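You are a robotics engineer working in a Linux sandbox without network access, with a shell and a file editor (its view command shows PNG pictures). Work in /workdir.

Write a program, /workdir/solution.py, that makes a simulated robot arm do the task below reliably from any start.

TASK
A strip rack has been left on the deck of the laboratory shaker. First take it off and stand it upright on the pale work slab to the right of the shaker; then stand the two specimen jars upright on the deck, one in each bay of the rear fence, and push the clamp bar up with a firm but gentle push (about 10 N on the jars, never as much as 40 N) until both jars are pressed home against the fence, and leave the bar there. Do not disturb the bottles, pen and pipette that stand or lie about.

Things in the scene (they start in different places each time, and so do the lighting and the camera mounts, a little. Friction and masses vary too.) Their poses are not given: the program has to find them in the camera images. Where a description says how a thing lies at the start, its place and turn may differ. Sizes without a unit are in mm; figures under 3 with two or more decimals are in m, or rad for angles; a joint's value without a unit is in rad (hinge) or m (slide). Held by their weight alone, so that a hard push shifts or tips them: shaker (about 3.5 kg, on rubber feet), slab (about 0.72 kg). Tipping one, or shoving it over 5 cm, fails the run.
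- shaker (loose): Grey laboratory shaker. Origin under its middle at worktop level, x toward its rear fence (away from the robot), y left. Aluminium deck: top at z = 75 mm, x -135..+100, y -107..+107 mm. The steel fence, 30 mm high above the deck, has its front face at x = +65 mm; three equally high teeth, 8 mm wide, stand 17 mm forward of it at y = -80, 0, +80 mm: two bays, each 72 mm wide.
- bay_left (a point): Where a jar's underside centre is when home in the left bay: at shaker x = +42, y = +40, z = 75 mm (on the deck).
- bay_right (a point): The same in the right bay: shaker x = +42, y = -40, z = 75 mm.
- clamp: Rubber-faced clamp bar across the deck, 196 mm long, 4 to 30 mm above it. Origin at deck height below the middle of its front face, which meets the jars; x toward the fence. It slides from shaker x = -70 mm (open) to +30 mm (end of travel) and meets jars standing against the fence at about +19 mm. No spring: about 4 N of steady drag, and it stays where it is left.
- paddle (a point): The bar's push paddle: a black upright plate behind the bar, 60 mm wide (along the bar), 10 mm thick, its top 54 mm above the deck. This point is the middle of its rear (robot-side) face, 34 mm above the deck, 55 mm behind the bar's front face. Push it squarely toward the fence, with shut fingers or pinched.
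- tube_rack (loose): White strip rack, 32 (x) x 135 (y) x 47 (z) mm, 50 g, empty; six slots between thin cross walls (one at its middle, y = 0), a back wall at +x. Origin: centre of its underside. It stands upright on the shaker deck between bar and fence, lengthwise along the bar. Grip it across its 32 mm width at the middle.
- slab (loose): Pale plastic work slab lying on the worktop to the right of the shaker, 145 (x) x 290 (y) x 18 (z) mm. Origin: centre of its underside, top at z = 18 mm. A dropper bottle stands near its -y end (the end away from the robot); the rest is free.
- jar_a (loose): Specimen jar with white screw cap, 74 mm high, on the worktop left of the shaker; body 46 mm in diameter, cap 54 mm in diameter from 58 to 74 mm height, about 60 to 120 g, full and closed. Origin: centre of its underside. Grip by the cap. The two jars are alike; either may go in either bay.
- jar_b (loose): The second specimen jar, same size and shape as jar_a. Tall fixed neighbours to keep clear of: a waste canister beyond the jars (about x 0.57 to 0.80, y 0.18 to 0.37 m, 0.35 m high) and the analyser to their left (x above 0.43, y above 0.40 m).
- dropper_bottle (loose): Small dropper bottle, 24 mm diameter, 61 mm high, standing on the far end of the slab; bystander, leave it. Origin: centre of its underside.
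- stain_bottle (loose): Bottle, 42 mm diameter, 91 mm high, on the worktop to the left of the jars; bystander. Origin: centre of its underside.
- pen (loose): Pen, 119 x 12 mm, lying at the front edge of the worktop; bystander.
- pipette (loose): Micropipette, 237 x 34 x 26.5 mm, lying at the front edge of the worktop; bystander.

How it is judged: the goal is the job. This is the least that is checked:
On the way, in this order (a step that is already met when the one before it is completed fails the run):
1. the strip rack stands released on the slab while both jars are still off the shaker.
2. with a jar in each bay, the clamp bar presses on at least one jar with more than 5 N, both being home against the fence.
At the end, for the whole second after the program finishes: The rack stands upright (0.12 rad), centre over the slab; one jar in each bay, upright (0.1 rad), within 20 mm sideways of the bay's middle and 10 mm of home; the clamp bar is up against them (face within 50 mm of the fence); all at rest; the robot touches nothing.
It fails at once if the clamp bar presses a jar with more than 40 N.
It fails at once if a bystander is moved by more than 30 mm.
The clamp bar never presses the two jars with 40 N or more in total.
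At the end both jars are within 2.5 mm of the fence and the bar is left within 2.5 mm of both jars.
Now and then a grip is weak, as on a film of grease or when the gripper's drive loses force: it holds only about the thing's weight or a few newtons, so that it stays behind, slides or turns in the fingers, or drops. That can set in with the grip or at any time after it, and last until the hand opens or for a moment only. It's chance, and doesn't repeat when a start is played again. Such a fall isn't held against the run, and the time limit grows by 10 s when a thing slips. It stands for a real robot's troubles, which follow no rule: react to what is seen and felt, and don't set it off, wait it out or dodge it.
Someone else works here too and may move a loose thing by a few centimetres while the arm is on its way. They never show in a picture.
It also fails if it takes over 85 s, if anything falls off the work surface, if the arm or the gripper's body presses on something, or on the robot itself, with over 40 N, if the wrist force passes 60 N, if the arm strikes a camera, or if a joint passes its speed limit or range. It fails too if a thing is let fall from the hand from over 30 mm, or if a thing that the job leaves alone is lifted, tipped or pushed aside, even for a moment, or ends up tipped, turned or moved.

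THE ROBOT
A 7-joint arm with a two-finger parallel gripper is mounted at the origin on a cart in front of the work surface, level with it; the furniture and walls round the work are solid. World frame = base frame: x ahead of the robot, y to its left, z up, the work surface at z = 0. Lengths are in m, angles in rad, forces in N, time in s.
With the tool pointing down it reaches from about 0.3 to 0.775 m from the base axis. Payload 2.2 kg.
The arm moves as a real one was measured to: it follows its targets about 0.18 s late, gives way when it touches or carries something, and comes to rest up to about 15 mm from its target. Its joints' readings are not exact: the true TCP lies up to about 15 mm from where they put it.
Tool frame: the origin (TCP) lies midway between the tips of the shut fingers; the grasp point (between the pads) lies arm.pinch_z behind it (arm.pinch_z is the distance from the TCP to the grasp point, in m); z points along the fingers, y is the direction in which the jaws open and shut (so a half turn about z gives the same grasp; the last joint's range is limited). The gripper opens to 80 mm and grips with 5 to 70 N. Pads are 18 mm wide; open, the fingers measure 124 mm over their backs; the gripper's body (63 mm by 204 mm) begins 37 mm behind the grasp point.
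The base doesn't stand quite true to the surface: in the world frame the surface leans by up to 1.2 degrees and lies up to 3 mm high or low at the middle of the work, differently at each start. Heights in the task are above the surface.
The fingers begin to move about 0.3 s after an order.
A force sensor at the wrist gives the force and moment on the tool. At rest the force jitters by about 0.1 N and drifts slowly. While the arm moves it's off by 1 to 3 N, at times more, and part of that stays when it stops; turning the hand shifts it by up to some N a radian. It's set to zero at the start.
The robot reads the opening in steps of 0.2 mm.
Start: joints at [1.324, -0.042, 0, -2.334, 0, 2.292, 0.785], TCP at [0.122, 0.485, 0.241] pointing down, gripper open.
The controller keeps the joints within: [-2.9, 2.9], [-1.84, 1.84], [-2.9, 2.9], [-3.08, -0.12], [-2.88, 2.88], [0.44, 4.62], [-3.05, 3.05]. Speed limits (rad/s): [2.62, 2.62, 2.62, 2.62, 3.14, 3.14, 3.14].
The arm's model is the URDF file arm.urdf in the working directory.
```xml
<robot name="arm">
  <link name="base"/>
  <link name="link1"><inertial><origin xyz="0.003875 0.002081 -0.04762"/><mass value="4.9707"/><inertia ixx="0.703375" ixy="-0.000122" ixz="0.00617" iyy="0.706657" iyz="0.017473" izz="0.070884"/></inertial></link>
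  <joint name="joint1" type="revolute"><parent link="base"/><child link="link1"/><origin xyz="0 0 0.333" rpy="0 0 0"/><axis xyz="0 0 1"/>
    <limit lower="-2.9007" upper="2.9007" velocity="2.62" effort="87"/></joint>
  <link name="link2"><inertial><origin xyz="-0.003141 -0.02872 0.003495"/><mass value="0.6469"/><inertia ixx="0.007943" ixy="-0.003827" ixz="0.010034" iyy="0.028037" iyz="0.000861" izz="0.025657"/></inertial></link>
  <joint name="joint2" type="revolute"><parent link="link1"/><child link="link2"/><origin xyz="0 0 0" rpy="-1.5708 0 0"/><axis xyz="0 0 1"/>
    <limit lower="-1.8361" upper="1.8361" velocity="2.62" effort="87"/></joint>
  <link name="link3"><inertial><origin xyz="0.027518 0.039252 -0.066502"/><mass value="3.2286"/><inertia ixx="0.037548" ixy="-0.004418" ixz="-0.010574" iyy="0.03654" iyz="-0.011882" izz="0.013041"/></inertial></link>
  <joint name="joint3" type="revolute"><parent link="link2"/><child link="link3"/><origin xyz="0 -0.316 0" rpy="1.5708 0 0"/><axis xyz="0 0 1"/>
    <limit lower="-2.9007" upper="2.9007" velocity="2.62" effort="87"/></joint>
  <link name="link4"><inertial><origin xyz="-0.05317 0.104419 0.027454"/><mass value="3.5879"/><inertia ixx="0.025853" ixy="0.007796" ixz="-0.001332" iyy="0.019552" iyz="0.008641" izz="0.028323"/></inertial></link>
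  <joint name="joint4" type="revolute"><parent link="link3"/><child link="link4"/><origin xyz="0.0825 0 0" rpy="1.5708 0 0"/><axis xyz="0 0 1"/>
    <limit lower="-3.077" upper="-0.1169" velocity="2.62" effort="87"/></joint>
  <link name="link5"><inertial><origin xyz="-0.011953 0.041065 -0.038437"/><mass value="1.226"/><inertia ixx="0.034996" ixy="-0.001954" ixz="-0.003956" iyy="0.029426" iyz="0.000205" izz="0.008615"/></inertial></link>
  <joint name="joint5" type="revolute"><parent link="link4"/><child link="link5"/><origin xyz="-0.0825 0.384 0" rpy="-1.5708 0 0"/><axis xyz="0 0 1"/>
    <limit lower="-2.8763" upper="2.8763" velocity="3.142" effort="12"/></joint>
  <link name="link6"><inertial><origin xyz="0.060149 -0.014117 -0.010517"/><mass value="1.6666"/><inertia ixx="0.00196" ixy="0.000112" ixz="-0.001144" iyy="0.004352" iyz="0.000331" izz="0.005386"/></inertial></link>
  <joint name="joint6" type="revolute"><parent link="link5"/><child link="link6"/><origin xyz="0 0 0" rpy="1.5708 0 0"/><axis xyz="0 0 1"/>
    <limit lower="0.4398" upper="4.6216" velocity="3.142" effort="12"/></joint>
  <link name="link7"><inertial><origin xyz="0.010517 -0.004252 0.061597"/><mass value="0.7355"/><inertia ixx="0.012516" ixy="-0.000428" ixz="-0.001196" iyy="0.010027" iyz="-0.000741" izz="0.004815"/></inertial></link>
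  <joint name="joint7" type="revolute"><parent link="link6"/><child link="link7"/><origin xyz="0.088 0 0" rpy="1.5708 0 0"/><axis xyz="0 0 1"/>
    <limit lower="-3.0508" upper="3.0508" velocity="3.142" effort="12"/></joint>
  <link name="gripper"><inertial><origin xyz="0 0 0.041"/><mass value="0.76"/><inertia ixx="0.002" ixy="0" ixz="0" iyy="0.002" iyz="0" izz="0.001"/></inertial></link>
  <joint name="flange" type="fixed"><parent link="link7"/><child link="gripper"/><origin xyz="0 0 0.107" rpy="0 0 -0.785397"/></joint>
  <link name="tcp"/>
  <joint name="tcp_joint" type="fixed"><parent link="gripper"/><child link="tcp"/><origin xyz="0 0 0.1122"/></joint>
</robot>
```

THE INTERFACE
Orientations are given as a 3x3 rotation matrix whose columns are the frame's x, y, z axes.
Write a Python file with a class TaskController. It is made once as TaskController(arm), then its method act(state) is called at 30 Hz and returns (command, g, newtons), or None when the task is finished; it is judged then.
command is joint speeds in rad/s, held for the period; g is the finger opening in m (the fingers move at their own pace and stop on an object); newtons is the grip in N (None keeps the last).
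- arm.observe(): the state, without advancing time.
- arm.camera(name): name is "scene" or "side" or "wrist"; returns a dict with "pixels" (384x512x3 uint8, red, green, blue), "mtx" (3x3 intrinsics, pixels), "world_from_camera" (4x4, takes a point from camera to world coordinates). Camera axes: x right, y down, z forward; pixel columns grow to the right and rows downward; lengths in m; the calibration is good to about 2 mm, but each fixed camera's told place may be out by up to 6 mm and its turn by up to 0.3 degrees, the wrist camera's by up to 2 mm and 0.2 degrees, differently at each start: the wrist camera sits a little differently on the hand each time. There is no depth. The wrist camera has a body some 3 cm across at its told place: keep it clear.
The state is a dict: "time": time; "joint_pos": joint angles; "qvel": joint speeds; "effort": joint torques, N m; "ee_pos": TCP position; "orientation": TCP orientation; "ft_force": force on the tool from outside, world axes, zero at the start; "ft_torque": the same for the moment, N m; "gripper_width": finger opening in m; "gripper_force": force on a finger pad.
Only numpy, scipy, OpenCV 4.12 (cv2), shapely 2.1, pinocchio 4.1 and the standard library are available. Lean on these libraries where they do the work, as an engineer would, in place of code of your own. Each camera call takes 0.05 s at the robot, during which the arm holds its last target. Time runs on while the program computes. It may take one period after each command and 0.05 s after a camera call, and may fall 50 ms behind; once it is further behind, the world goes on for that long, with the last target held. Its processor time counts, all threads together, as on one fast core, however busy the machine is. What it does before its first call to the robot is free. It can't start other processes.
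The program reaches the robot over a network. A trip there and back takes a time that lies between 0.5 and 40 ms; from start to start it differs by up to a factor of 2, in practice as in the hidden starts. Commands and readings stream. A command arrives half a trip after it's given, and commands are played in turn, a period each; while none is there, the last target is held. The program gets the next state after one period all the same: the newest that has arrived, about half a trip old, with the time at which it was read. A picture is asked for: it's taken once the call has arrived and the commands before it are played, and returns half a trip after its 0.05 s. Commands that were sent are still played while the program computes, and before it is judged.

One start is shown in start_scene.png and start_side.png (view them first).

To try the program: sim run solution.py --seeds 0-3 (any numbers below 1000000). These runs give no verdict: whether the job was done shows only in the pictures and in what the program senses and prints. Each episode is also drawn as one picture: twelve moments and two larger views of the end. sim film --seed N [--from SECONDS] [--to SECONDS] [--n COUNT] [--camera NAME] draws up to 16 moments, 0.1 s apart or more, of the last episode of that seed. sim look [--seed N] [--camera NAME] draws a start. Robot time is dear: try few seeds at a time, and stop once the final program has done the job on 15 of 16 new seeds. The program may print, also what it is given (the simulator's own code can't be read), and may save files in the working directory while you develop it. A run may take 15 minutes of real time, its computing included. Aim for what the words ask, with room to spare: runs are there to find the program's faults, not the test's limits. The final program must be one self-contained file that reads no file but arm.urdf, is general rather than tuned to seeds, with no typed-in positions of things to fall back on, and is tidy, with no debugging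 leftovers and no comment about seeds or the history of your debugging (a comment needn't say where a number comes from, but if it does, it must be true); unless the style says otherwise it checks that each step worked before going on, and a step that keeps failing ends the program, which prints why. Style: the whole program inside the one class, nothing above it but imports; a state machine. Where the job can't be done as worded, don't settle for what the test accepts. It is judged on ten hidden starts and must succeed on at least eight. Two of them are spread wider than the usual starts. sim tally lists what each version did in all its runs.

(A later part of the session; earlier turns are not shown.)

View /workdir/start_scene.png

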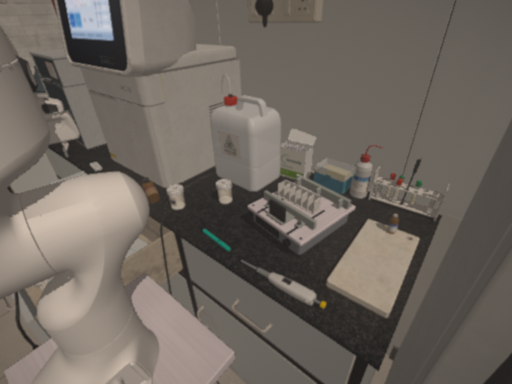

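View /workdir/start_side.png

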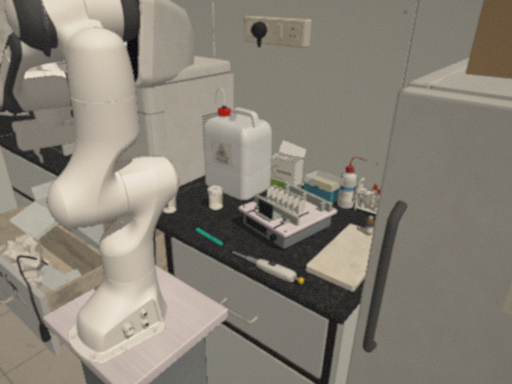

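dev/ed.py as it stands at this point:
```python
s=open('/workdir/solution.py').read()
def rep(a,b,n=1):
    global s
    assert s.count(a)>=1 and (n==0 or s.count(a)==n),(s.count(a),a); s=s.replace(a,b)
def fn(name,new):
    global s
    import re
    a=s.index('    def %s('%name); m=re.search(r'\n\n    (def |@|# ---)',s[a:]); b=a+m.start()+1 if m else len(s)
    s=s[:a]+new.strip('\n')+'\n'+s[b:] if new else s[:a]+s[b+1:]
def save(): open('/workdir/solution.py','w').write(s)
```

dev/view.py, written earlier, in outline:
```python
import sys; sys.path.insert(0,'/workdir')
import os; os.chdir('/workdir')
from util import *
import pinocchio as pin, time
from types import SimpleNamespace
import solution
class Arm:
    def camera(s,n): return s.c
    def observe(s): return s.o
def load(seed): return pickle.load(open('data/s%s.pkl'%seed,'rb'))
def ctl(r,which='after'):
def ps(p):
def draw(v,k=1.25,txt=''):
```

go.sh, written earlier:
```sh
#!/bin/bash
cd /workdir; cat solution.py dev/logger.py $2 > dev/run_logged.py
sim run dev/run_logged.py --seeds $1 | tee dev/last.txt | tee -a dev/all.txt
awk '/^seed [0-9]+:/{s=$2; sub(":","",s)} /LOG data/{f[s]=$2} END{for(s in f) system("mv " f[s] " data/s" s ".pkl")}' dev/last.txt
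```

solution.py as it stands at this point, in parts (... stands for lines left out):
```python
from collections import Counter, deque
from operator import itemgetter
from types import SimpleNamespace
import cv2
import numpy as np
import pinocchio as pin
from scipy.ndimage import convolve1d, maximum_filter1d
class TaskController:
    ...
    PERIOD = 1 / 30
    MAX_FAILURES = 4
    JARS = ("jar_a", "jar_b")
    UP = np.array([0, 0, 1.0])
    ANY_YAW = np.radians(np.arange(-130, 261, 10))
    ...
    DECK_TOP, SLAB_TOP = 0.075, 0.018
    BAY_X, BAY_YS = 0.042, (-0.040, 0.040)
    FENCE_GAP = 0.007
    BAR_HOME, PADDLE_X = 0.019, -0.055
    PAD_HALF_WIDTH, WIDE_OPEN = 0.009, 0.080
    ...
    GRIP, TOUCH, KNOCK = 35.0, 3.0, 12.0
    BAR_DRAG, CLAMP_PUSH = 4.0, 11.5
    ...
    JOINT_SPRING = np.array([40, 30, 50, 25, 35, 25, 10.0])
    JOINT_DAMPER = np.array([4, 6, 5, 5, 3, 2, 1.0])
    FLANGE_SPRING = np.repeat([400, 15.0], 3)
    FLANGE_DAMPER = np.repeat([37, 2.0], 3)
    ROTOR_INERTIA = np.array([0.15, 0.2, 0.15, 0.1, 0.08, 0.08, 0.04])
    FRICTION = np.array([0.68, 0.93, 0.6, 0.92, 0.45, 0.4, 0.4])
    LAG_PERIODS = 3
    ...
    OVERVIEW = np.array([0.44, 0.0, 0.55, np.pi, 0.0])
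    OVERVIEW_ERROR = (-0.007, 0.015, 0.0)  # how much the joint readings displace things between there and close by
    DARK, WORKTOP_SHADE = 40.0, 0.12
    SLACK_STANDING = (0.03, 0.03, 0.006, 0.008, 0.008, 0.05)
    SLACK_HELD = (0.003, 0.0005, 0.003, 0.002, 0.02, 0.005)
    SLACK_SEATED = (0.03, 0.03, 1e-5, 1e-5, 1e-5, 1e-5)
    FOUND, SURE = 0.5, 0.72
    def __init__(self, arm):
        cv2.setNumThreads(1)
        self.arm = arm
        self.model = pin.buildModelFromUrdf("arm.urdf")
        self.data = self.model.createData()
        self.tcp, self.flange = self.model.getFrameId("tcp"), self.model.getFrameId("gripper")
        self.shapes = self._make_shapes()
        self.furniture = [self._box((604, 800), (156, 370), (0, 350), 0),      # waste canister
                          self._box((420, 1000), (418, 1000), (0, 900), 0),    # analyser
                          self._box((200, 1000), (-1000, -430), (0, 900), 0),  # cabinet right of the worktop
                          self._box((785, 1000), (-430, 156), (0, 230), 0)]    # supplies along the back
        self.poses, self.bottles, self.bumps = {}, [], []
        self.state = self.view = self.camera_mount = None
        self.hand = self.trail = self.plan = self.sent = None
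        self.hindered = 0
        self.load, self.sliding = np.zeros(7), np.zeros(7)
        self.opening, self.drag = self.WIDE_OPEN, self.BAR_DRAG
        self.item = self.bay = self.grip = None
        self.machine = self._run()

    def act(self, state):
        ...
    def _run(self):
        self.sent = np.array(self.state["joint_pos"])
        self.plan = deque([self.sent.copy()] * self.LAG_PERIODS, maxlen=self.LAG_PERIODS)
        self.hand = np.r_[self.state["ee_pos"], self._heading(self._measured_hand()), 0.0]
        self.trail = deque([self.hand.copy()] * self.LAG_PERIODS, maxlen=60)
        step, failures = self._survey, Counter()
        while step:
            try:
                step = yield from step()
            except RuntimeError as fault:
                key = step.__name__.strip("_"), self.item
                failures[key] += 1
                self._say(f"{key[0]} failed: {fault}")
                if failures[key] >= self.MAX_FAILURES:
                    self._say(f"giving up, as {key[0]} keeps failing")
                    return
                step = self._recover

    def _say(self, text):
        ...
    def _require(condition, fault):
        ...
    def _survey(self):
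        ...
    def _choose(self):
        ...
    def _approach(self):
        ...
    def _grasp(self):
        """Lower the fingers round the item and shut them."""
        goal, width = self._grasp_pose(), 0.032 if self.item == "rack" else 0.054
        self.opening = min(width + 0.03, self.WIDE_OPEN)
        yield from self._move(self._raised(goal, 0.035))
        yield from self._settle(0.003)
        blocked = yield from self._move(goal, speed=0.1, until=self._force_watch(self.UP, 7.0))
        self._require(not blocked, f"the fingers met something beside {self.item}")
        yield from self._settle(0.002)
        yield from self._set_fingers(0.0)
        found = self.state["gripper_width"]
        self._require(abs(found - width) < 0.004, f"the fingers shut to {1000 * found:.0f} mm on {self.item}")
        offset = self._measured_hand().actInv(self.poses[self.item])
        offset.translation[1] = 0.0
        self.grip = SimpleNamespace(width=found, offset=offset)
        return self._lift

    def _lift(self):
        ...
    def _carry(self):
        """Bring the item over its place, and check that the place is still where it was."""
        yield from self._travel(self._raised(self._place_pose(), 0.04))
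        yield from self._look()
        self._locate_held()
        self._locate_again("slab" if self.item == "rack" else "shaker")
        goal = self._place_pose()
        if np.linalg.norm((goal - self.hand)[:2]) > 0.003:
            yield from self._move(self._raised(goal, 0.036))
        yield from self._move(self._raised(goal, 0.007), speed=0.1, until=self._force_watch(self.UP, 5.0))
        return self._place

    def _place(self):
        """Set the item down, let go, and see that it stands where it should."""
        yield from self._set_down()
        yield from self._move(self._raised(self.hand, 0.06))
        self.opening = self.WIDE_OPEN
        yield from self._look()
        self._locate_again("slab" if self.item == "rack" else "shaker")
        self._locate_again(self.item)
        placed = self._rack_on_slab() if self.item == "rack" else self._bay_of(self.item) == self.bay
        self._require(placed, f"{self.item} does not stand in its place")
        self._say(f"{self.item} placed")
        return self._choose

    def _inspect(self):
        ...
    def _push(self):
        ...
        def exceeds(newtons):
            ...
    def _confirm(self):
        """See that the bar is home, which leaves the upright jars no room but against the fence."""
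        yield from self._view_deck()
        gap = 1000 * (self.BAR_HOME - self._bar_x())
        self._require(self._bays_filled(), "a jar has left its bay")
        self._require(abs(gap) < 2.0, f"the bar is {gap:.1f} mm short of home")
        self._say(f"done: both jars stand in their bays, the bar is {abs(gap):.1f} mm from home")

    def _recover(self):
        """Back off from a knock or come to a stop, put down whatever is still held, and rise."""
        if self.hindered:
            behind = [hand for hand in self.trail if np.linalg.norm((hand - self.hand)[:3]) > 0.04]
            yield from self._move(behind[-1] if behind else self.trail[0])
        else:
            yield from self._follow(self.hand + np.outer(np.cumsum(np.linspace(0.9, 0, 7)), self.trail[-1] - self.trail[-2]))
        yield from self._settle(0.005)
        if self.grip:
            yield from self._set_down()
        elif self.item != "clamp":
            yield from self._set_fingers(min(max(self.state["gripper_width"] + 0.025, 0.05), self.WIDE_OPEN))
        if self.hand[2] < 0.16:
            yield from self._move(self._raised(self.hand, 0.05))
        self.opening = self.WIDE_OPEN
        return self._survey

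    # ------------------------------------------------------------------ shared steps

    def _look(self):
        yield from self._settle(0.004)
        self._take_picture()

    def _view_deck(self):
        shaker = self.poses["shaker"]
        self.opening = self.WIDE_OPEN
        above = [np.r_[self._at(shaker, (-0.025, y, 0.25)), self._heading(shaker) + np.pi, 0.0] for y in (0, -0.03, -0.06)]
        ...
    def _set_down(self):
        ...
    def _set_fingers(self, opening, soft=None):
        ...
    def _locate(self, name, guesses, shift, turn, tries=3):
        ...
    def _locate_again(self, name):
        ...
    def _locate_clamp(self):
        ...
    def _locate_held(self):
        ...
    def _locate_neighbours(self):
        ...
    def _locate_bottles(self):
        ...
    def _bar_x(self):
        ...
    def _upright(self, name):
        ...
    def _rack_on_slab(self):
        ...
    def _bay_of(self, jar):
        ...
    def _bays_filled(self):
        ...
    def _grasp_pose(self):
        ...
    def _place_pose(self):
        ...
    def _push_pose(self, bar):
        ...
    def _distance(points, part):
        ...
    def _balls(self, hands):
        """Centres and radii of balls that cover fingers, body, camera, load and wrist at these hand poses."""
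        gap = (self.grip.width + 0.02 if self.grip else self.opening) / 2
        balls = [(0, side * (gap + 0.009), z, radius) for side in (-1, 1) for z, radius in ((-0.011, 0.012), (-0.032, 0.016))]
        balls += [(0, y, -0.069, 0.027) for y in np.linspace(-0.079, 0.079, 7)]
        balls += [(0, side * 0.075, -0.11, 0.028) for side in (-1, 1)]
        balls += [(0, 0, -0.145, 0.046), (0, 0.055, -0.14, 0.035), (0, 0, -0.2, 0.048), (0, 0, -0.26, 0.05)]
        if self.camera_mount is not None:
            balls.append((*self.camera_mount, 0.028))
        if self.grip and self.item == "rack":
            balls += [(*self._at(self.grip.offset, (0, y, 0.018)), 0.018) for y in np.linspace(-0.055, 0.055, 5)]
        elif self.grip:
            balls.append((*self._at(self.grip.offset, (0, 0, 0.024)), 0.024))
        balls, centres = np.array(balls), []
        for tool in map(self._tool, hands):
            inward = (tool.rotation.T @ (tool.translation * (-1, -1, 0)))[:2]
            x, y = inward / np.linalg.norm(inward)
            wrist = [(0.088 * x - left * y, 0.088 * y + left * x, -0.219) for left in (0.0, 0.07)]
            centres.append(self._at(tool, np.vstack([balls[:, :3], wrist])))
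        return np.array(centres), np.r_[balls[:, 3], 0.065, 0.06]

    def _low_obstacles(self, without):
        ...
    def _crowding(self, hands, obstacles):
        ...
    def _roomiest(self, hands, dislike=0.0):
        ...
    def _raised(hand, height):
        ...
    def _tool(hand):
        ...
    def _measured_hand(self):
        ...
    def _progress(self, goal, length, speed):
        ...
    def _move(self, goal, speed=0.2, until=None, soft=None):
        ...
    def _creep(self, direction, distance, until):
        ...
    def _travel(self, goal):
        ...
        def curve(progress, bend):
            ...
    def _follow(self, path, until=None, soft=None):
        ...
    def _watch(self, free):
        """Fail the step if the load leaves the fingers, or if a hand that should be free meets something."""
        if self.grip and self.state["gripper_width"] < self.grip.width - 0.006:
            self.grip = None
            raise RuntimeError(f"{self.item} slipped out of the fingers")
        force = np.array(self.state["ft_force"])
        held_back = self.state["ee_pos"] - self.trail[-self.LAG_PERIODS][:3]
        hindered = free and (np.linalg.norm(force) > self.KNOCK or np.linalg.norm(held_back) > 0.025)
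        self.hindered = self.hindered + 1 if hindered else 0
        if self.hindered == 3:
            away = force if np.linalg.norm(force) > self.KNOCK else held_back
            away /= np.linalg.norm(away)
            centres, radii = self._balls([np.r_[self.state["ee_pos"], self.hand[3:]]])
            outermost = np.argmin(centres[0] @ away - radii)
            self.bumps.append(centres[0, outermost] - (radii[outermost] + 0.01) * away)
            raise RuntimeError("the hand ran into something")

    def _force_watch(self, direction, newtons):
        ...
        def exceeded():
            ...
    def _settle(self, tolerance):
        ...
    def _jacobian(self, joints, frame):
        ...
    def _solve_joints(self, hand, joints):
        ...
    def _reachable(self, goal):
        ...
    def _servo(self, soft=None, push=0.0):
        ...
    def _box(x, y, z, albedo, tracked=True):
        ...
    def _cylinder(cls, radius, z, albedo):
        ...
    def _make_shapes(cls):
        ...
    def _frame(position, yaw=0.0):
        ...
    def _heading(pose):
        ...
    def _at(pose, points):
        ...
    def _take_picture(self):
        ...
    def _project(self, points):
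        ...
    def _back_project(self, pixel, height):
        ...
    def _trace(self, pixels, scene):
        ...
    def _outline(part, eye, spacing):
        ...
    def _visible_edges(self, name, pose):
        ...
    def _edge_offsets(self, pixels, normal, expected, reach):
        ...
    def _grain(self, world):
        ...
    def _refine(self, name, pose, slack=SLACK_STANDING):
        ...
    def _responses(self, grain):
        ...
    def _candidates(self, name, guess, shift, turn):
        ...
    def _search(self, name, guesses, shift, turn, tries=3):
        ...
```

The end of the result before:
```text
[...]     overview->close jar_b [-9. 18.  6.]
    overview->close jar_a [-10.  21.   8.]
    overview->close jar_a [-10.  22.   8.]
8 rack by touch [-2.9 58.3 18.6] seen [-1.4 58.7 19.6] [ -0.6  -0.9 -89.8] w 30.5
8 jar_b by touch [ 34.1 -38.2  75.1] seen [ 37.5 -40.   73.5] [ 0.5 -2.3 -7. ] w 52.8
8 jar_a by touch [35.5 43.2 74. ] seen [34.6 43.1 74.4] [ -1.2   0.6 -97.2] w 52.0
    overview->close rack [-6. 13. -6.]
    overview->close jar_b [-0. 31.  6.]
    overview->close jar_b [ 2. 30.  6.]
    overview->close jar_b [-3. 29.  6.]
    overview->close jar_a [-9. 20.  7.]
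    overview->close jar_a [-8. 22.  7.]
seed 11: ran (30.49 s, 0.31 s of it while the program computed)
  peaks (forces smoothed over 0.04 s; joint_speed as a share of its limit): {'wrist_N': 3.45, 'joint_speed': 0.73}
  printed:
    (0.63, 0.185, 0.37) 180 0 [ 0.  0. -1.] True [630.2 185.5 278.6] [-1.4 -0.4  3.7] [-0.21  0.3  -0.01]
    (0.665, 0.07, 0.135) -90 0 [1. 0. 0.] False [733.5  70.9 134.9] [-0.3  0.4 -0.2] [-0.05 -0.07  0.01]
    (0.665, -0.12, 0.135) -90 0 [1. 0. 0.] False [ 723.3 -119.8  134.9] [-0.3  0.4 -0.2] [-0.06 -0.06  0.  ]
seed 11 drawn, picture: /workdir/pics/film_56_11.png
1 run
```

```bash
cd /workdir/dev; python3 - <<'E'
import ed
from ed import *
a=ed.s.index('        self.furniture = ['); b=ed.s.index('        self.poses, self.bottles')
ed.s=ed.s[:a]+'''        self.furniture = [self._box((604, 800), (156, 370), (0, 282), 0),      # waste canister
                          self._box((604, 800), (200, 330), (0, 350), 0),      # its handle and cap
                          self._box((420, 1000), (418, 1000), (0, 900), 0),    # analyser
                          self._box((200, 1000), (-1000, -430), (0, 900), 0),  # cabinet right of the worktop
                          self._box((785, 1000), (-430, 156), (0, 150), 0),    # supplies along the back
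                          self._box((825, 1000), (-430, 156), (0, 300), 0)]
'''+ed.s[b:]
rep("SimpleNamespace(width=found, offset=offset)","SimpleNamespace(width=found, offset=offset, origin=goal, returning=False)")
fn('_set_down','''
    def _set_down(self, goal):
        """Lower the held item until it is felt to land, at about this hand pose, then let go.

        A weak grip cannot pass on the landing force, so then the expected height has to do.
        """
        yield from self._move(self._raised(goal, 0.006), speed=0.1, until=self._force_watch(self.UP, 5.0))
        touched = self._force_watch(self.UP, self.TOUCH)
        landed = yield from self._creep(
            -self.UP, 0.035, lambda: touched() or (self._grip_is_weak() and self.state["ee_pos"][2] < goal[2] - 0.003))
        self._require(landed, f"{self.item} was not felt to land")
        self.hand[2] = self.state["ee_pos"][2]
        self.poses[self.item] = self._measured_hand() * self.grip.offset
        width, self.grip = self.grip.width, None
        yield from self._set_fingers(width + 0.02, soft=-self.UP)

    def _grip_is_weak(self):
        return self.state["gripper_force"] < self.GRIP / 3
''')
rep('''        yield from self._move(self._raised(goal, 0.007), speed=0.1, until=self._force_watch(self.UP, 5.0))
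        return self._place''','''        return self._place''')
rep('''        yield from self._set_down()
        yield from self._move(self._raised(self.hand, 0.06))''','''        yield from self._set_down(self._place_pose())
        yield from self._move(self._raised(self.hand, 0.06))''')
rep('''        if np.linalg.norm((goal - self.hand)[:2]) > 0.003:
            yield from self._move(self._raised(goal, 0.036))
''','''        if np.linalg.norm((goal - self.hand) * (1, 1, 0, 0.1, 0.1)) > 0.003:
            yield from self._travel(self._raised(goal, 0.04))
''')
rep('''        if self.grip:
            yield from self._set_down()
        elif self.item != "clamp":
''','''        if self.grip:
            if np.linalg.norm((self.hand - self.grip.origin)[:2]) > 0.025:
                yield from self._travel(self._raised(self.grip.origin, 0.04))
            yield from self._set_down(self.grip.origin)
            yield from self._move(self._raised(self.hand, 0.05))
            if self.grip_failed:
                return self._choose
        elif self.item != "clamp":
''')
fn('_recover','''
    def _recover(self):
        """Back off from a knock or come to a stop, return whatever is still held, and rise."""
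        if self.grip:
            self.grip.returning = True
        if self.hindered:
            behind = [hand for hand in self.trail if np.linalg.norm((hand - self.hand)[:3]) > 0.04]
            yield from self._move(behind[-1] if behind else self.trail[0])
        else:
            coasting = np.outer(np.cumsum(np.linspace(0.9, 0, 6)), self.trail[-1] - self.trail[-2])
            yield from self._follow(self.hand + coasting)
        if self.grip:
            if np.linalg.norm((self.hand - self.grip.origin)[:2]) > 0.025:
                yield from self._travel(self._raised(self.grip.origin, 0.04))
            yield from self._set_down(self.grip.origin)
        elif self.item != "clamp":
            yield from self._set_fingers(0.055 if self.item == "rack" else self.WIDE_OPEN)
        if self.hand[2] < 0.16:
            yield from self._move(self._raised(self.hand, 0.05))
        self.opening = self.WIDE_OPEN
        return self._survey
''')
rep('''        force = np.array(self.state["ft_force"])
        held_back''','''        if self.grip and self._grip_is_weak() and not self.grip.returning:
            under_way = np.linalg.norm((self.hand - self.grip.origin)[:2]) > 0.008
            self._require(under_way, f"the grip on {self.item} went weak")
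        force = np.array(self.state["ft_force"])
        held_back''')
rep('''        """Fail the step if the load leaves the fingers, or if a hand that should be free meets something."""''','''        """Fail the step if the load is lost, if the grip weakens before the load has left its place,
        or if a hand that should be free meets something."""''')
rep('''        step, failures = self._survey, Counter()
        while step:
''','''        step, failures = self._survey, Counter()
        while step:
''')
save()
E
./go.sh 5; ./go.sh 9-14
```

```text
seed 5: ran (57.04 s, 1.74 s of it while the program computed)
  peaks (forces smoothed over 0.04 s; joint_speed as a share of its limit): {'wrist_N': 10.89, 'joint_speed': 0.86}
  printed:
      7.8 s  (dev) weak grip felt
     14.2 s  rack placed
     18.6 s  (dev) weak grip felt
     18.7 s  lift failed: the grip on jar_a went weak
     34.6 s  jar_a placed
     41.6 s  carry failed: the hand ran into something
     42.3 s  recover failed: the hand ran into something
     48.9 s  survey failed: the hand ran into something
     49.2 s  recover failed: the hand ran into something
     49.5 s  recover failed: the hand ran into something
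     53.4 s  approach failed: the hand ran into something
     54.2 s  survey failed: the hand ran into something
     55.4 s  survey failed: the hand ran into something
     55.7 s  recover failed: the hand ran into something
     55.7 s  giving up, as recover keeps failing
    LOG data/r17787081.pkl
seed 5 drawn, picture: /workdir/pics/film_57_5.png
1 run
seed 9: ran (49.67 s, 1.46 s of it while the program computed)
  peaks (forces smoothed over 0.04 s; joint_speed as a share of its limit): {'wrist_N': 15.41, 'joint_speed': 0.73}; upsets: ['jar_a was moved 22 mm at 15.6 s']
  printed:
     14.0 s  rack placed
     26.0 s  jar_b placed
     37.0 s  jar_a placed
     46.3 s  bar pressed with 11.2 N beyond its drag of 4.2 N
     48.1 s  done: both jars stand in their bays, the bar is 0.6 mm from home
    LOG data/r17864751.pkl
seed 10: ran (60.36 s, 1.93 s of it while the program computed)
  peaks (forces smoothed over 0.04 s; joint_speed as a share of its limit): {'wrist_N': 15.58, 'joint_speed': 0.73}
  printed:
     14.0 s  rack placed
     19.2 s  (dev) weak grip felt
     19.3 s  carry failed: the grip on jar_a went weak
     36.0 s  jar_a placed
     40.5 s  (dev) weak grip felt
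     48.2 s  jar_b placed
     57.0 s  bar pressed with 11.2 N beyond its drag of 4.5 N
     58.8 s  done: both jars stand in their bays, the bar is 0.9 mm from home
    LOG data/r17898678.pkl
seed 11: ran (49.97 s, 1.93 s of it while the program computed)
  peaks (forces smoothed over 0.04 s; joint_speed as a share of its limit): {'wrist_N': 15.55, 'joint_speed': 0.73}
  printed:
     15.7 s  rack placed
     20.1 s  (dev) weak grip felt
     26.7 s  jar_a placed
     37.7 s  jar_b placed
     46.5 s  bar pressed with 11.2 N beyond its drag of 4.5 N
     48.3 s  done: both jars stand in their bays, the bar is 0.7 mm from home
    LOG data/r17866566.pkl
seed 12: ran (58.28 s, 1.96 s of it while the program computed)
  peaks (forces smoothed over 0.04 s; joint_speed as a share of its limit): {'wrist_N': 15.83, 'joint_speed': 0.73}
  printed:
      7.9 s  (dev) weak grip felt
      8.0 s  lift failed: the grip on rack went weak
     24.0 s  rack placed
     34.9 s  jar_b placed
     45.1 s  jar_a placed
     54.8 s  bar pressed with 11.2 N beyond its drag of 4.7 N
     56.6 s  done: both jars stand in their bays, the bar is 0.5 mm from home
    LOG data/r17880558.pkl
seed 13: ran (74.47 s, 2.55 s of it while the program computed)
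  peaks (forces smoothed over 0.04 s; joint_speed as a share of its limit): {'wrist_N': 15.6, 'joint_speed': 0.73}; upsets: ['jar_a was moved 32 mm at 33.0 s']
  printed:
      7.5 s  (dev) weak grip felt
      7.5 s  lift failed: the grip on rack went weak
     16.5 s  lift failed: the grip on rack went weak
     16.5 s  (dev) weak grip felt
     31.6 s  rack placed
     43.8 s  jar_b placed
     59.3 s  jar_a placed
     71.1 s  bar pressed with 11.2 N beyond its drag of 3.9 N
     72.9 s  done: both jars stand in their bays, the bar is 0.6 mm from home
    LOG data/r17968442.pkl
seed 14: ran (35.99 s, 1.16 s of it while the program computed)
  peaks (forces smoothed over 0.04 s; joint_speed as a share of its limit): {'wrist_N': 14.47, 'joint_speed': 0.87}
  printed:
     14.8 s  rack placed
     25.4 s  jar_b placed
     31.9 s  carry failed: the hand ran into something
     32.2 s  recover failed: the hand ran into something
     33.9 s  recover failed: the hand ran into something
     34.4 s  recover failed: the hand ran into something
     34.7 s  recover failed: the hand ran into something
     34.7 s  giving up, as recover keeps failing
    LOG data/r17919860.pkl
seed 9 drawn, picture: /workdir/pics/film_63_9.png
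seed 10 drawn, picture: /workdir/pics/film_63_10.png
seed 11 drawn, picture: /workdir/pics/film_63_11.png
seed 12 drawn, picture: /workdir/pics/film_63_12.png
seed 13 drawn, picture: /workdir/pics/film_63_13.png
seed 14 drawn, picture: /workdir/pics/film_63_14.png
6 run
```

```bash
cd /workdir/dev; cat > weak.py <<'E'
from view import *
for s in sys.argv[1:]:
    L,S,M=load(s); t0=None
    for i,l in enumerate(L):
        if l[4] and not L[i-1][4]: t0=l[0]['time']; W=[]; p0=l[1]
        if l[4] and l[0]['gripper_force']<20: W.append(l)
        if not l[4] and L[i-1][4] and W: print(s,l[5],'onset %.2f'%(W[0][0]['time']-t0),'lift %.0f'%(1000*(W[0][1][2]-p0[2])),'dur %.2f'%(W[-1][0]['time']-W[0][0]['time']),'held %.2f'%(l[0]['time']-t0),'f %.1f'%np.median([w[0]['gripper_force'] for w in W]),'w %.1f'%(1000*L[i-1][0]['gripper_width']))
E
python3 weak.py 4 5 8 10 11 12 13
cat > jt.py <<'E'
from view import *
L,S,M=load(sys.argv[1]); a,b,k=map(float,sys.argv[2:5])
for i in range(3,len(L),int(k)):
    st,h,op,w,g,it=L[i]
    if a<=st['time']<=b: print('%.2f %-18s'%(st['time'],w),(h*(1000,1000,1000,57.3,57.3)).round(),'e',((st['ee_pos']-L[i-3][1][:3])*1000).round(),'F',st['ft_force'].round(),st['joint_pos'].round(2))
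E
python3 jt.py 5 35 42 6; python3 jt.py 14 26 32.2 6
cat > seg.py <<'E'
from view import *
L,S,M=load(sys.argv[1]); t=0
for i in range(1,len(L)):
    if L[i][3]!=L[i-1][3]: print('%5.1f %4.1f %-24s'%(t,L[i][0]['time']-t,L[i-1][3]),(L[i-1][1]*(1000,1000,1000,57.3,57.3)).round()); t=L[i][0]['time']
E
python3 seg.py 13 | tail -62
```

```text
4 rack onset 0.88 lift 19 dur 0.43 held 1.35 f 3.6 w 20.7
5 rack onset 0.17 lift 4 dur 5.00 held 5.20 f 18.8 w 30.6
5 jar_a onset 0.10 lift 2 dur 1.27 held 1.40 f 2.2 w 52.9
8 jar_b onset 0.10 lift 2 dur 0.40 held 0.53 f 9.6 w 47.9
10 jar_a onset 0.79 lift 16 dur 1.40 held 2.22 f 8.4 w 52.4
10 jar_b onset 0.30 lift 12 dur 6.18 held 6.52 f 17.3 w 52.1
11 jar_a onset 0.10 lift 2 dur 5.09 held 5.23 f 12.2 w 52.3
12 rack onset 0.10 lift 2 dur 1.47 held 1.60 f 7.7 w 30.9
13 rack onset 0.10 lift 2 dur 1.40 held 1.53 f 5.7 w 30.9
13 rack onset 0.13 lift 4 dur 1.30 held 1.47 f 2.6 w 30.9
35.12 _approach/_travel  [630. -77. 189. 181.  -2.] e [ 1. -2.  0.] F [ 1. -1. -0.] [-0.14  0.42  0.   -1.83  0.    2.25 -2.5 ]
35.33 _approach/_travel  [604. -31. 178. 185.  -6.] e [ 2. -1. -1.] F [ 1. -1. -0.] [-0.1   0.35  0.01 -1.97  0.    2.38 -2.5 ]
35.52 _approach/_travel  [573.  46. 161. 191. -13.] e [0. 2. 1.] F [ 0. -2. -0.] [-0.02  0.26  0.02 -2.19  0.02  2.6  -2.5 ]
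35.73 _approach/_travel  [553. 143. 142. 198. -20.] e [-0.  1. -0.] F [-2. -1.  2.] [ 0.12  0.23  0.05 -2.36  0.05  2.88 -2.5 ]
35.92 _approach/_travel  [549. 237. 124. 204. -28.] e [-0. -0. -0.] F [-2.  0.  0.] [ 0.29  0.31  0.05 -2.4   0.05  3.12 -2.44]
36.12 _approach/_travel  [554. 305. 112. 208. -32.] e [1. 0. 0.] F [ 1.  1. -3.] [ 0.47  0.43 -0.   -2.32  0.02  3.28 -2.37]
36.33 _approach/_travel  [557. 333. 107. 210. -34.] e [1. 0. 1.] F [-0.  1.  0.] [ 0.56  0.52 -0.02 -2.24  0.02  3.34 -2.35]
36.52 _approach/_look    [558. 336. 107. 210. -34.] e [-1. -1.  1.] F [-1. -1. -0.] [ 0.58  0.53 -0.03 -2.22  0.02  3.35 -2.34]
36.89 _grasp/_move       [558. 336. 107. 211. -35.] e [-0. -0. -0.] F [-0. -1. -0.] [ 0.58  0.54 -0.03 -2.21  0.01  3.35 -2.34]
37.09 _grasp/_move       [555. 340. 105. 215. -40.] e [0. 1. 1.] F [ 0. -0. -0.] [ 0.52  0.55  0.02 -2.23 -0.01  3.42 -2.36]
37.29 _grasp/_move       [552. 344. 104. 219. -45.] e [-0. -2. -2.] F [-1. -1.  0.] [ 0.37  0.61  0.15 -2.25 -0.11  3.6  -2.43]
37.49 _grasp/_settle     [552. 344. 104. 220. -46.] e [-0. -1. -2.] F [-0. -2. -0.] [ 0.31  0.64  0.19 -2.25 -0.17  3.66 -2.45]
37.69 _grasp/_move       [552. 344. 102. 220. -46.] e [-1.  1. -1.] F [-1. -1. -0.] [ 0.32  0.63  0.19 -2.25 -0.17  3.66 -2.44]
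37.89 _grasp/_move       [552. 344.  87. 220. -46.] e [ 1. -1.  2.] F [-0. -1.  0.] [ 0.33  0.65  0.17 -2.24 -0.18  3.66 -2.44]
38.09 _grasp/_move       [552. 344.  71. 220. -46.] e [0. 0. 1.] F [-1. -1. -1.] [ 0.34  0.7   0.16 -2.21 -0.18  3.7  -2.44]
38.29 _grasp/_settle     [552. 344.  69. 220. -46.] e [-1.  1. -2.] F [-0. -1. -1.] [ 0.35  0.73  0.16 -2.2  -0.18  3.71 -2.44]
38.49 _grasp/_set_fingers [552. 344.  69. 220. -46.] e [ 2.  1. -0.] F [ 0. -1. -0.] [ 0.35  0.73  0.15 -2.2  -0.18  3.71 -2.44]
38.69 _grasp/_set_fingers [552. 344.  69. 220. -46.] e [ 2.  1. -0.] F [-0. -1. -0.] [ 0.35  0.73  0.15 -2.2  -0.18  3.71 -2.44]
38.89 _grasp/_set_fingers [552. 344.  69. 220. -46.] e [ 1.  1. -0.] F [-0. -1. -1.] [ 0.35  0.73  0.15 -2.2  -0.18  3.71 -2.44]
39.09 _grasp/_set_fingers [552. 344.  69. 220. -46.] e [ 1.  1. -0.] F [-0. -1. -0.] [ 0.35  0.73  0.15 -2.2  -0.18  3.71 -2.44]
39.29 _lift/_move        [552. 344.  74. 220. -46.] e [ 1.  1. -1.] F [ 0. -1. -1.] [ 0.35  0.73  0.15 -2.2  -0.18  3.71 -2.44]
39.49 _lift/_move        [552. 344.  83. 220. -46.] e [-2. -1. -1.] F [-1. -1. -1.] [ 0.35  0.7   0.15 -2.22 -0.18  3.7  -2.44]
39.69 _lift/_look        [552. 344.  85. 220. -46.] e [-1. -1.  2.] F [ 0. -1. -0.] [ 0.34  0.68  0.16 -2.23 -0.18  3.68 -2.43]
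40.01 _carry/_travel     [551. 343.  85. 220. -46.] e [-1. -1.  1.] F [-1. -1. -1.] [ 0.34  0.68  0.16 -2.23 -0.18  3.68 -2.43]
40.21 _carry/_travel     [544. 328.  88. 217. -46.] e [-0.  1. -1.] F [ 0. -0. -1.] [ 0.35  0.67  0.15 -2.24 -0.18  3.69 -2.43]
40.41 _carry/_travel     [526. 290.  95. 211. -46.] e [ 1.  1. -2.] F [-1. -2. -2.] [ 0.39  0.63  0.1  -2.33 -0.11  3.75 -2.41]
40.61 _carry/_travel     [506. 231. 116. 200. -45.] e [-1.  2. -1.] F [-1. -0. -2.] [ 0.47  0.53  0.01 -2.48  0.02  3.81 -2.36]
40.81 _carry/_travel     [496. 163. 149. 187. -45.] e [-0.  1.  2.] F [-1. -1.  0.] [ 0.56  0.38 -0.09 -2.64  0.22  3.81 -2.34]
41.01 _carry/_travel     [507.  98. 173. 171. -45.] e [-2.  0.  2.] F [-1. -2. -0.] [ 0.69  0.25 -0.22 -2.7   0.55  3.73 -2.42]
41.21 _carry/_travel     [540.  46. 188. 156. -44.] e [-3.  0.  0.] F [-4. -1. -2.] [ 0.82  0.27 -0.37 -2.58  1.    3.64 -2.65]
41.41 _carry/_travel     [584.  12. 197. 144. -44.] e [7. 8. 2.] F [ 0. -1. -6.] [ 0.9   0.43 -0.51 -2.27  1.51  3.57 -2.96]
41.61 _recover/_move     [618.  -5. 195. 136. -44.] e [-24.  17.  20.] F [-6. -1.  1.] [ 0.61  0.53 -0.24 -1.93  1.96  3.87 -3.03]
41.81 _recover/_move     [607.   1. 195. 139. -44.] e [30. 24.  3.] F [ 6.  3. -5.] [ 0.21  0.68  0.19 -1.71  1.74  4.   -2.99]
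26.04 _approach/_travel  [571. -27. 186. 107.  -3.] e [ 2. -1. -1.] F [ 0. -2. -1.] [-0.06  0.29 -0.01 -2.02 -0.04  2.32 -0.99]
26.24 _approach/_travel  [525.  31. 169. 130.  -8.] e [0. 2. 1.] F [1. 0. 0.] [ 0.04  0.18 -0.02 -2.24 -0.12  2.46 -1.16]
26.44 _approach/_travel  [499. 116. 148. 157. -13.] e [-1.  2.  0.] F [-2.  2. -1.] [ 0.2   0.11 -0.04 -2.43 -0.26  2.65 -1.33]
26.64 _approach/_travel  [504. 210. 128. 182. -18.] e [-1. -1. -0.] F [-1.  3. -0.] [ 0.38  0.17 -0.08 -2.47 -0.4   2.86 -1.51]
26.84 _approach/_travel  [526. 287. 114. 201. -21.] e [ 2. -2. -0.] F [-1. -0. -1.] [ 0.53  0.32 -0.1  -2.36 -0.34  3.01 -1.81]
27.04 _approach/_travel  [541. 324. 107. 209. -23.] e [1. 0. 0.] F [ 1.  0. -1.] [ 0.53  0.44 -0.02 -2.23 -0.18  3.05 -2.13]
27.24 _approach/_look    [543. 329. 106. 210. -23.] e [-1. -1.  0.] F [ 1.  0. -0.] [ 0.52  0.47  0.01 -2.19 -0.11  3.06 -2.25]
27.44 _approach/_look    [543. 329. 106. 210. -23.] e [-0. -2.  0.] F [ 0. -0.  0.] [ 0.54  0.47 -0.   -2.19 -0.06  3.06 -2.28]
27.64 _approach/_look    [543. 329. 106. 210. -23.] e [-1.  0. -1.] F [ 0.  0. -0.] [ 0.55  0.47 -0.01 -2.19 -0.04  3.06 -2.3 ]
27.84 _approach/_look    [543. 329. 106. 210. -23.] e [-0. -1. -0.] F [-0.  0. -0.] [ 0.56  0.47 -0.02 -2.19 -0.03  3.06 -2.31]
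28.18 _grasp/_move       [541. 330. 104. 212. -23.] e [-0. -0.  0.] F [0. 0. 0.] [ 0.56  0.47 -0.02 -2.19 -0.02  3.06 -2.32]
28.38 _grasp/_move       [537. 333.  99. 219. -23.] e [ 0. -0. -0.] F [-0.  1.  0.] [ 0.47  0.48  0.07 -2.19  0.01  3.07 -2.47]
28.57 _grasp/_settle     [537. 333.  98. 220. -23.] e [ 1. -2. -2.] F [ 0. -0.  0.] [ 0.41  0.5   0.14 -2.19  0.03  3.07 -2.58]
28.77 _grasp/_move       [537. 333.  95. 220. -23.] e [ 1. -0. -1.] F [0. 0. 0.] [ 0.41  0.5   0.14 -2.19  0.04  3.08 -2.58]
28.98 _grasp/_move       [537. 333.  78. 220. -23.] e [-0.  0.  2.] F [-1.  0.  1.] [ 0.42  0.51  0.14 -2.19  0.04  3.09 -2.58]
29.18 _grasp/_move       [537. 333.  64. 220. -23.] e [-0. -0. -1.] F [ 0. -0. -0.] [ 0.42  0.57  0.13 -2.17  0.04  3.13 -2.58]
29.38 _grasp/_settle     [537. 333.  63. 220. -23.] e [ 1.  0. -1.] F [-0.  0. -1.] [ 0.42  0.58  0.13 -2.16  0.03  3.14 -2.57]
29.57 _grasp/_set_fingers [537. 333.  63. 220. -23.] e [ 1.  1. -0.] F [0. 0. 0.] [ 0.42  0.58  0.13 -2.16  0.03  3.14 -2.57]
29.77 _grasp/_set_fingers [537. 333.  63. 220. -23.] e [ 1.  1. -0.] F [ 0.  0. -0.] [ 0.42  0.58  0.13 -2.16  0.03  3.14 -2.56]
29.98 _grasp/_set_fingers [537. 333.  63. 220. -23.] e [ 2.  1. -0.] F [0. 0. 0.] [ 0.42  0.58  0.13 -2.16  0.02  3.14 -2.56]
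30.18 _lift/_move        [537. 333.  63. 220. -23.] e [ 2.  1. -0.] F [-0. -0.  1.] [ 0.42  0.58  0.13 -2.16  0.02  3.14 -2.56]
30.38 _lift/_move        [537. 333.  69. 220. -23.] e [ 1.  0. -1.] F [-0. -0. -1.] [ 0.42  0.58  0.13 -2.17  0.02  3.14 -2.56]
30.57 _lift/_move        [537. 333.  79. 220. -23.] e [-2. -1. -1.] F [ 0. -0. -0.] [ 0.41  0.55  0.14 -2.18  0.02  3.12 -2.56]
30.77 _lift/_look        [537. 333.  79. 220. -23.] e [-1. -1.  2.] F [ 1.  0. -1.] [ 0.41  0.53  0.14 -2.19  0.02  3.11 -2.56]
31.02 _carry/_travel     [535. 330.  80. 220. -23.] e [-2. -1.  1.] F [ 0.  0. -0.] [ 0.41  0.53  0.14 -2.19  0.02  3.11 -2.56]
31.23 _carry/_travel     [525. 308.  85. 216. -23.] e [ 0.  1. -2.] F [-0.  2. -1.] [ 0.42  0.52  0.12 -2.21  0.02  3.12 -2.54]
31.43 _carry/_travel     [506. 259.  98. 207. -23.] e [ 1.  1. -2.] F [ 0.  2. -2.] [ 0.44  0.44  0.07 -2.33  0.02  3.16 -2.44]
31.62 _carry/_travel     [491. 193. 130. 194. -22.] e [-1.  2.  0.] F [-2.  0. -3.] [ 0.53  0.29 -0.09 -2.49  0.01  3.18 -2.28]
31.82 _carry/_travel     [496. 125. 165. 179. -22.] e [-10.  26.   0.] F [-1.  3. -3.] [ 0.81  0.13 -0.45 -2.6  -0.15  3.1  -1.99]
32.02 _recover/_move     [502. 109. 172. 174. -22.] e [1. 2. 6.] F [4. 0. 3.] [ 0.8   0.05 -0.63 -2.56 -0.51  2.95 -1.56]
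 16.4  0.1 _lift/_move              [552. -92. 103.  95.   0.]
 16.5  0.2 _recover/_follow         [552. -92. 107.  95.   0.]
 16.7  1.6 _recover/_set_down       [552. -92.  98.  95.   0.]
 18.4  0.7 _recover/_move           [552. -92. 148.  95.   0.]
 19.1  1.6 _survey/_travel          [440.   0. 550. 180.   0.]
 20.6  0.1 _survey/_look            [440.   0. 550. 180.   0.]
 20.8  1.8 _approach/_travel        [549. -86. 175.  94.   0.]
 22.5  0.1 _approach/_look          [549. -86. 175.  94.   0.]
 22.6  0.8 _grasp/_move             [554. -92. 137.  94.   0.]
 23.5  0.1 _grasp/_settle           [554. -92. 137.  94.   0.]
 23.6  0.7 _grasp/_move             [554. -92. 102.  94.   0.]
 24.3  0.1 _grasp/_settle           [554. -92. 102.  94.   0.]
 24.4  0.8 _grasp/_set_fingers      [554. -92. 102.  94.   0.]
 25.2  0.5 _lift/_move              [554. -92. 118.  94.   0.]
 25.7  0.1 _lift/_look              [554. -92. 118.  94.   0.]
 25.8  2.2 _carry/_travel           [ 567. -296.   93.   90.    0.]
 28.1  0.1 _carry/_look             [ 567. -296.   93.   90.    0.]
 28.2  0.6 _carry/_travel           [ 570. -301.   86.   91.    0.]
 28.8  2.0 _place/_set_down         [ 570. -301.   43.   91.    0.]
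 30.7  0.8 _place/_move             [ 570. -301.  103.   91.    0.]
 31.5  0.1 _place/_look             [ 570. -301.  103.   91.    0.]
 31.6  2.1 _approach/_travel        [548. 253. 107. 170. -11.]
 33.7  0.5 _approach/_look          [548. 253. 107. 170. -11.]
 34.2  0.9 _approach/_travel        [527. 230. 115. 170.   0.]
 35.1  0.1 _approach/_look          [527. 230. 115. 170.   0.]
 35.2  0.7 _grasp/_move             [528. 228.  99. 170.   0.]
 35.9  0.1 _grasp/_settle           [528. 228.  99. 170.   0.]
 36.0  0.7 _grasp/_move             [528. 228.  64. 170.   0.]
 36.7  0.1 _grasp/_settle           [528. 228.  64. 170.   0.]
 36.8  0.7 _grasp/_set_fingers      [528. 228.  64. 170.   0.]
 37.5  0.5 _lift/_move              [528. 228.  80. 170.   0.]
 38.1  0.1 _lift/_look              [528. 228.  80. 170.   0.]
 38.2  2.4 _carry/_travel           [ 596. -125.  181.  170.    0.]
 40.6  0.1 _carry/_look             [ 596. -125.  181.  170.    0.]
 40.7  2.2 _place/_set_down         [ 595. -126.  138.  170.    0.]
 42.9  0.8 _place/_move             [ 595. -126.  198.  170.    0.]
 43.7  0.1 _place/_look             [ 595. -126.  198.  170.    0.]
 43.8  1.8 _approach/_travel        [448. 331. 110. 250.   0.]
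 45.6  0.1 _approach/_look          [448. 331. 110. 250.   0.]
 45.8  4.9 _approach/_travel        [446. 333. 115. -70.   0.]
 50.7  0.1 _approach/_look          [446. 333. 115. -70.   0.]
 50.8  0.6 _grasp/_move             [446. 332. 100. -70.   0.]
 51.4  0.1 _grasp/_settle           [446. 332. 100. -70.   0.]
 51.6  0.7 _grasp/_move             [446. 332.  65. -70.   0.]
 52.2  0.1 _grasp/_settle           [446. 332.  65. -70.   0.]
 52.4  0.7 _grasp/_set_fingers      [446. 332.  65. -70.   0.]
 53.1  0.5 _lift/_move              [446. 332.  81. -70.   0.]
 53.6  0.1 _lift/_look              [446. 332.  81. -70.   0.]
 53.8  2.7 _carry/_travel           [587. -45. 172. -70.   0.]
 56.5  0.1 _carry/_look             [587. -45. 172. -70.   0.]
 56.6  1.8 _place/_set_down         [586. -44. 137. -70.   0.]
 58.4  0.8 _place/_move             [586. -44. 197. -70.   0.]
 59.2  0.1 _place/_look             [586. -44. 197. -70.   0.]
 59.3  4.1 _inspect/_view_deck      [527. -87. 256. 185.   0.]
 63.4  1.2 _push/_travel            [ 418. -101.  155.  185.   -9.]
 64.6  0.7 _push/_move              [ 418. -101.  110.  185.   -9.]
 65.3  0.4 _push/_settle            [ 418. -101.  110.  185.   -9.]
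 65.8  1.6 _push/_move              [492. -94. 111. 185.  -9.]
 67.3  1.8 _push/_creep             [519. -92. 111. 185.  -9.]
 69.2  1.4 _push                    [519. -92. 111. 185.  -9.]
 70.5  0.6 _push/_move              [497. -94. 111. 185.  -9.]
 71.1  1.8 _confirm/_view_deck      [529. -88. 256. 185.   0.]
```

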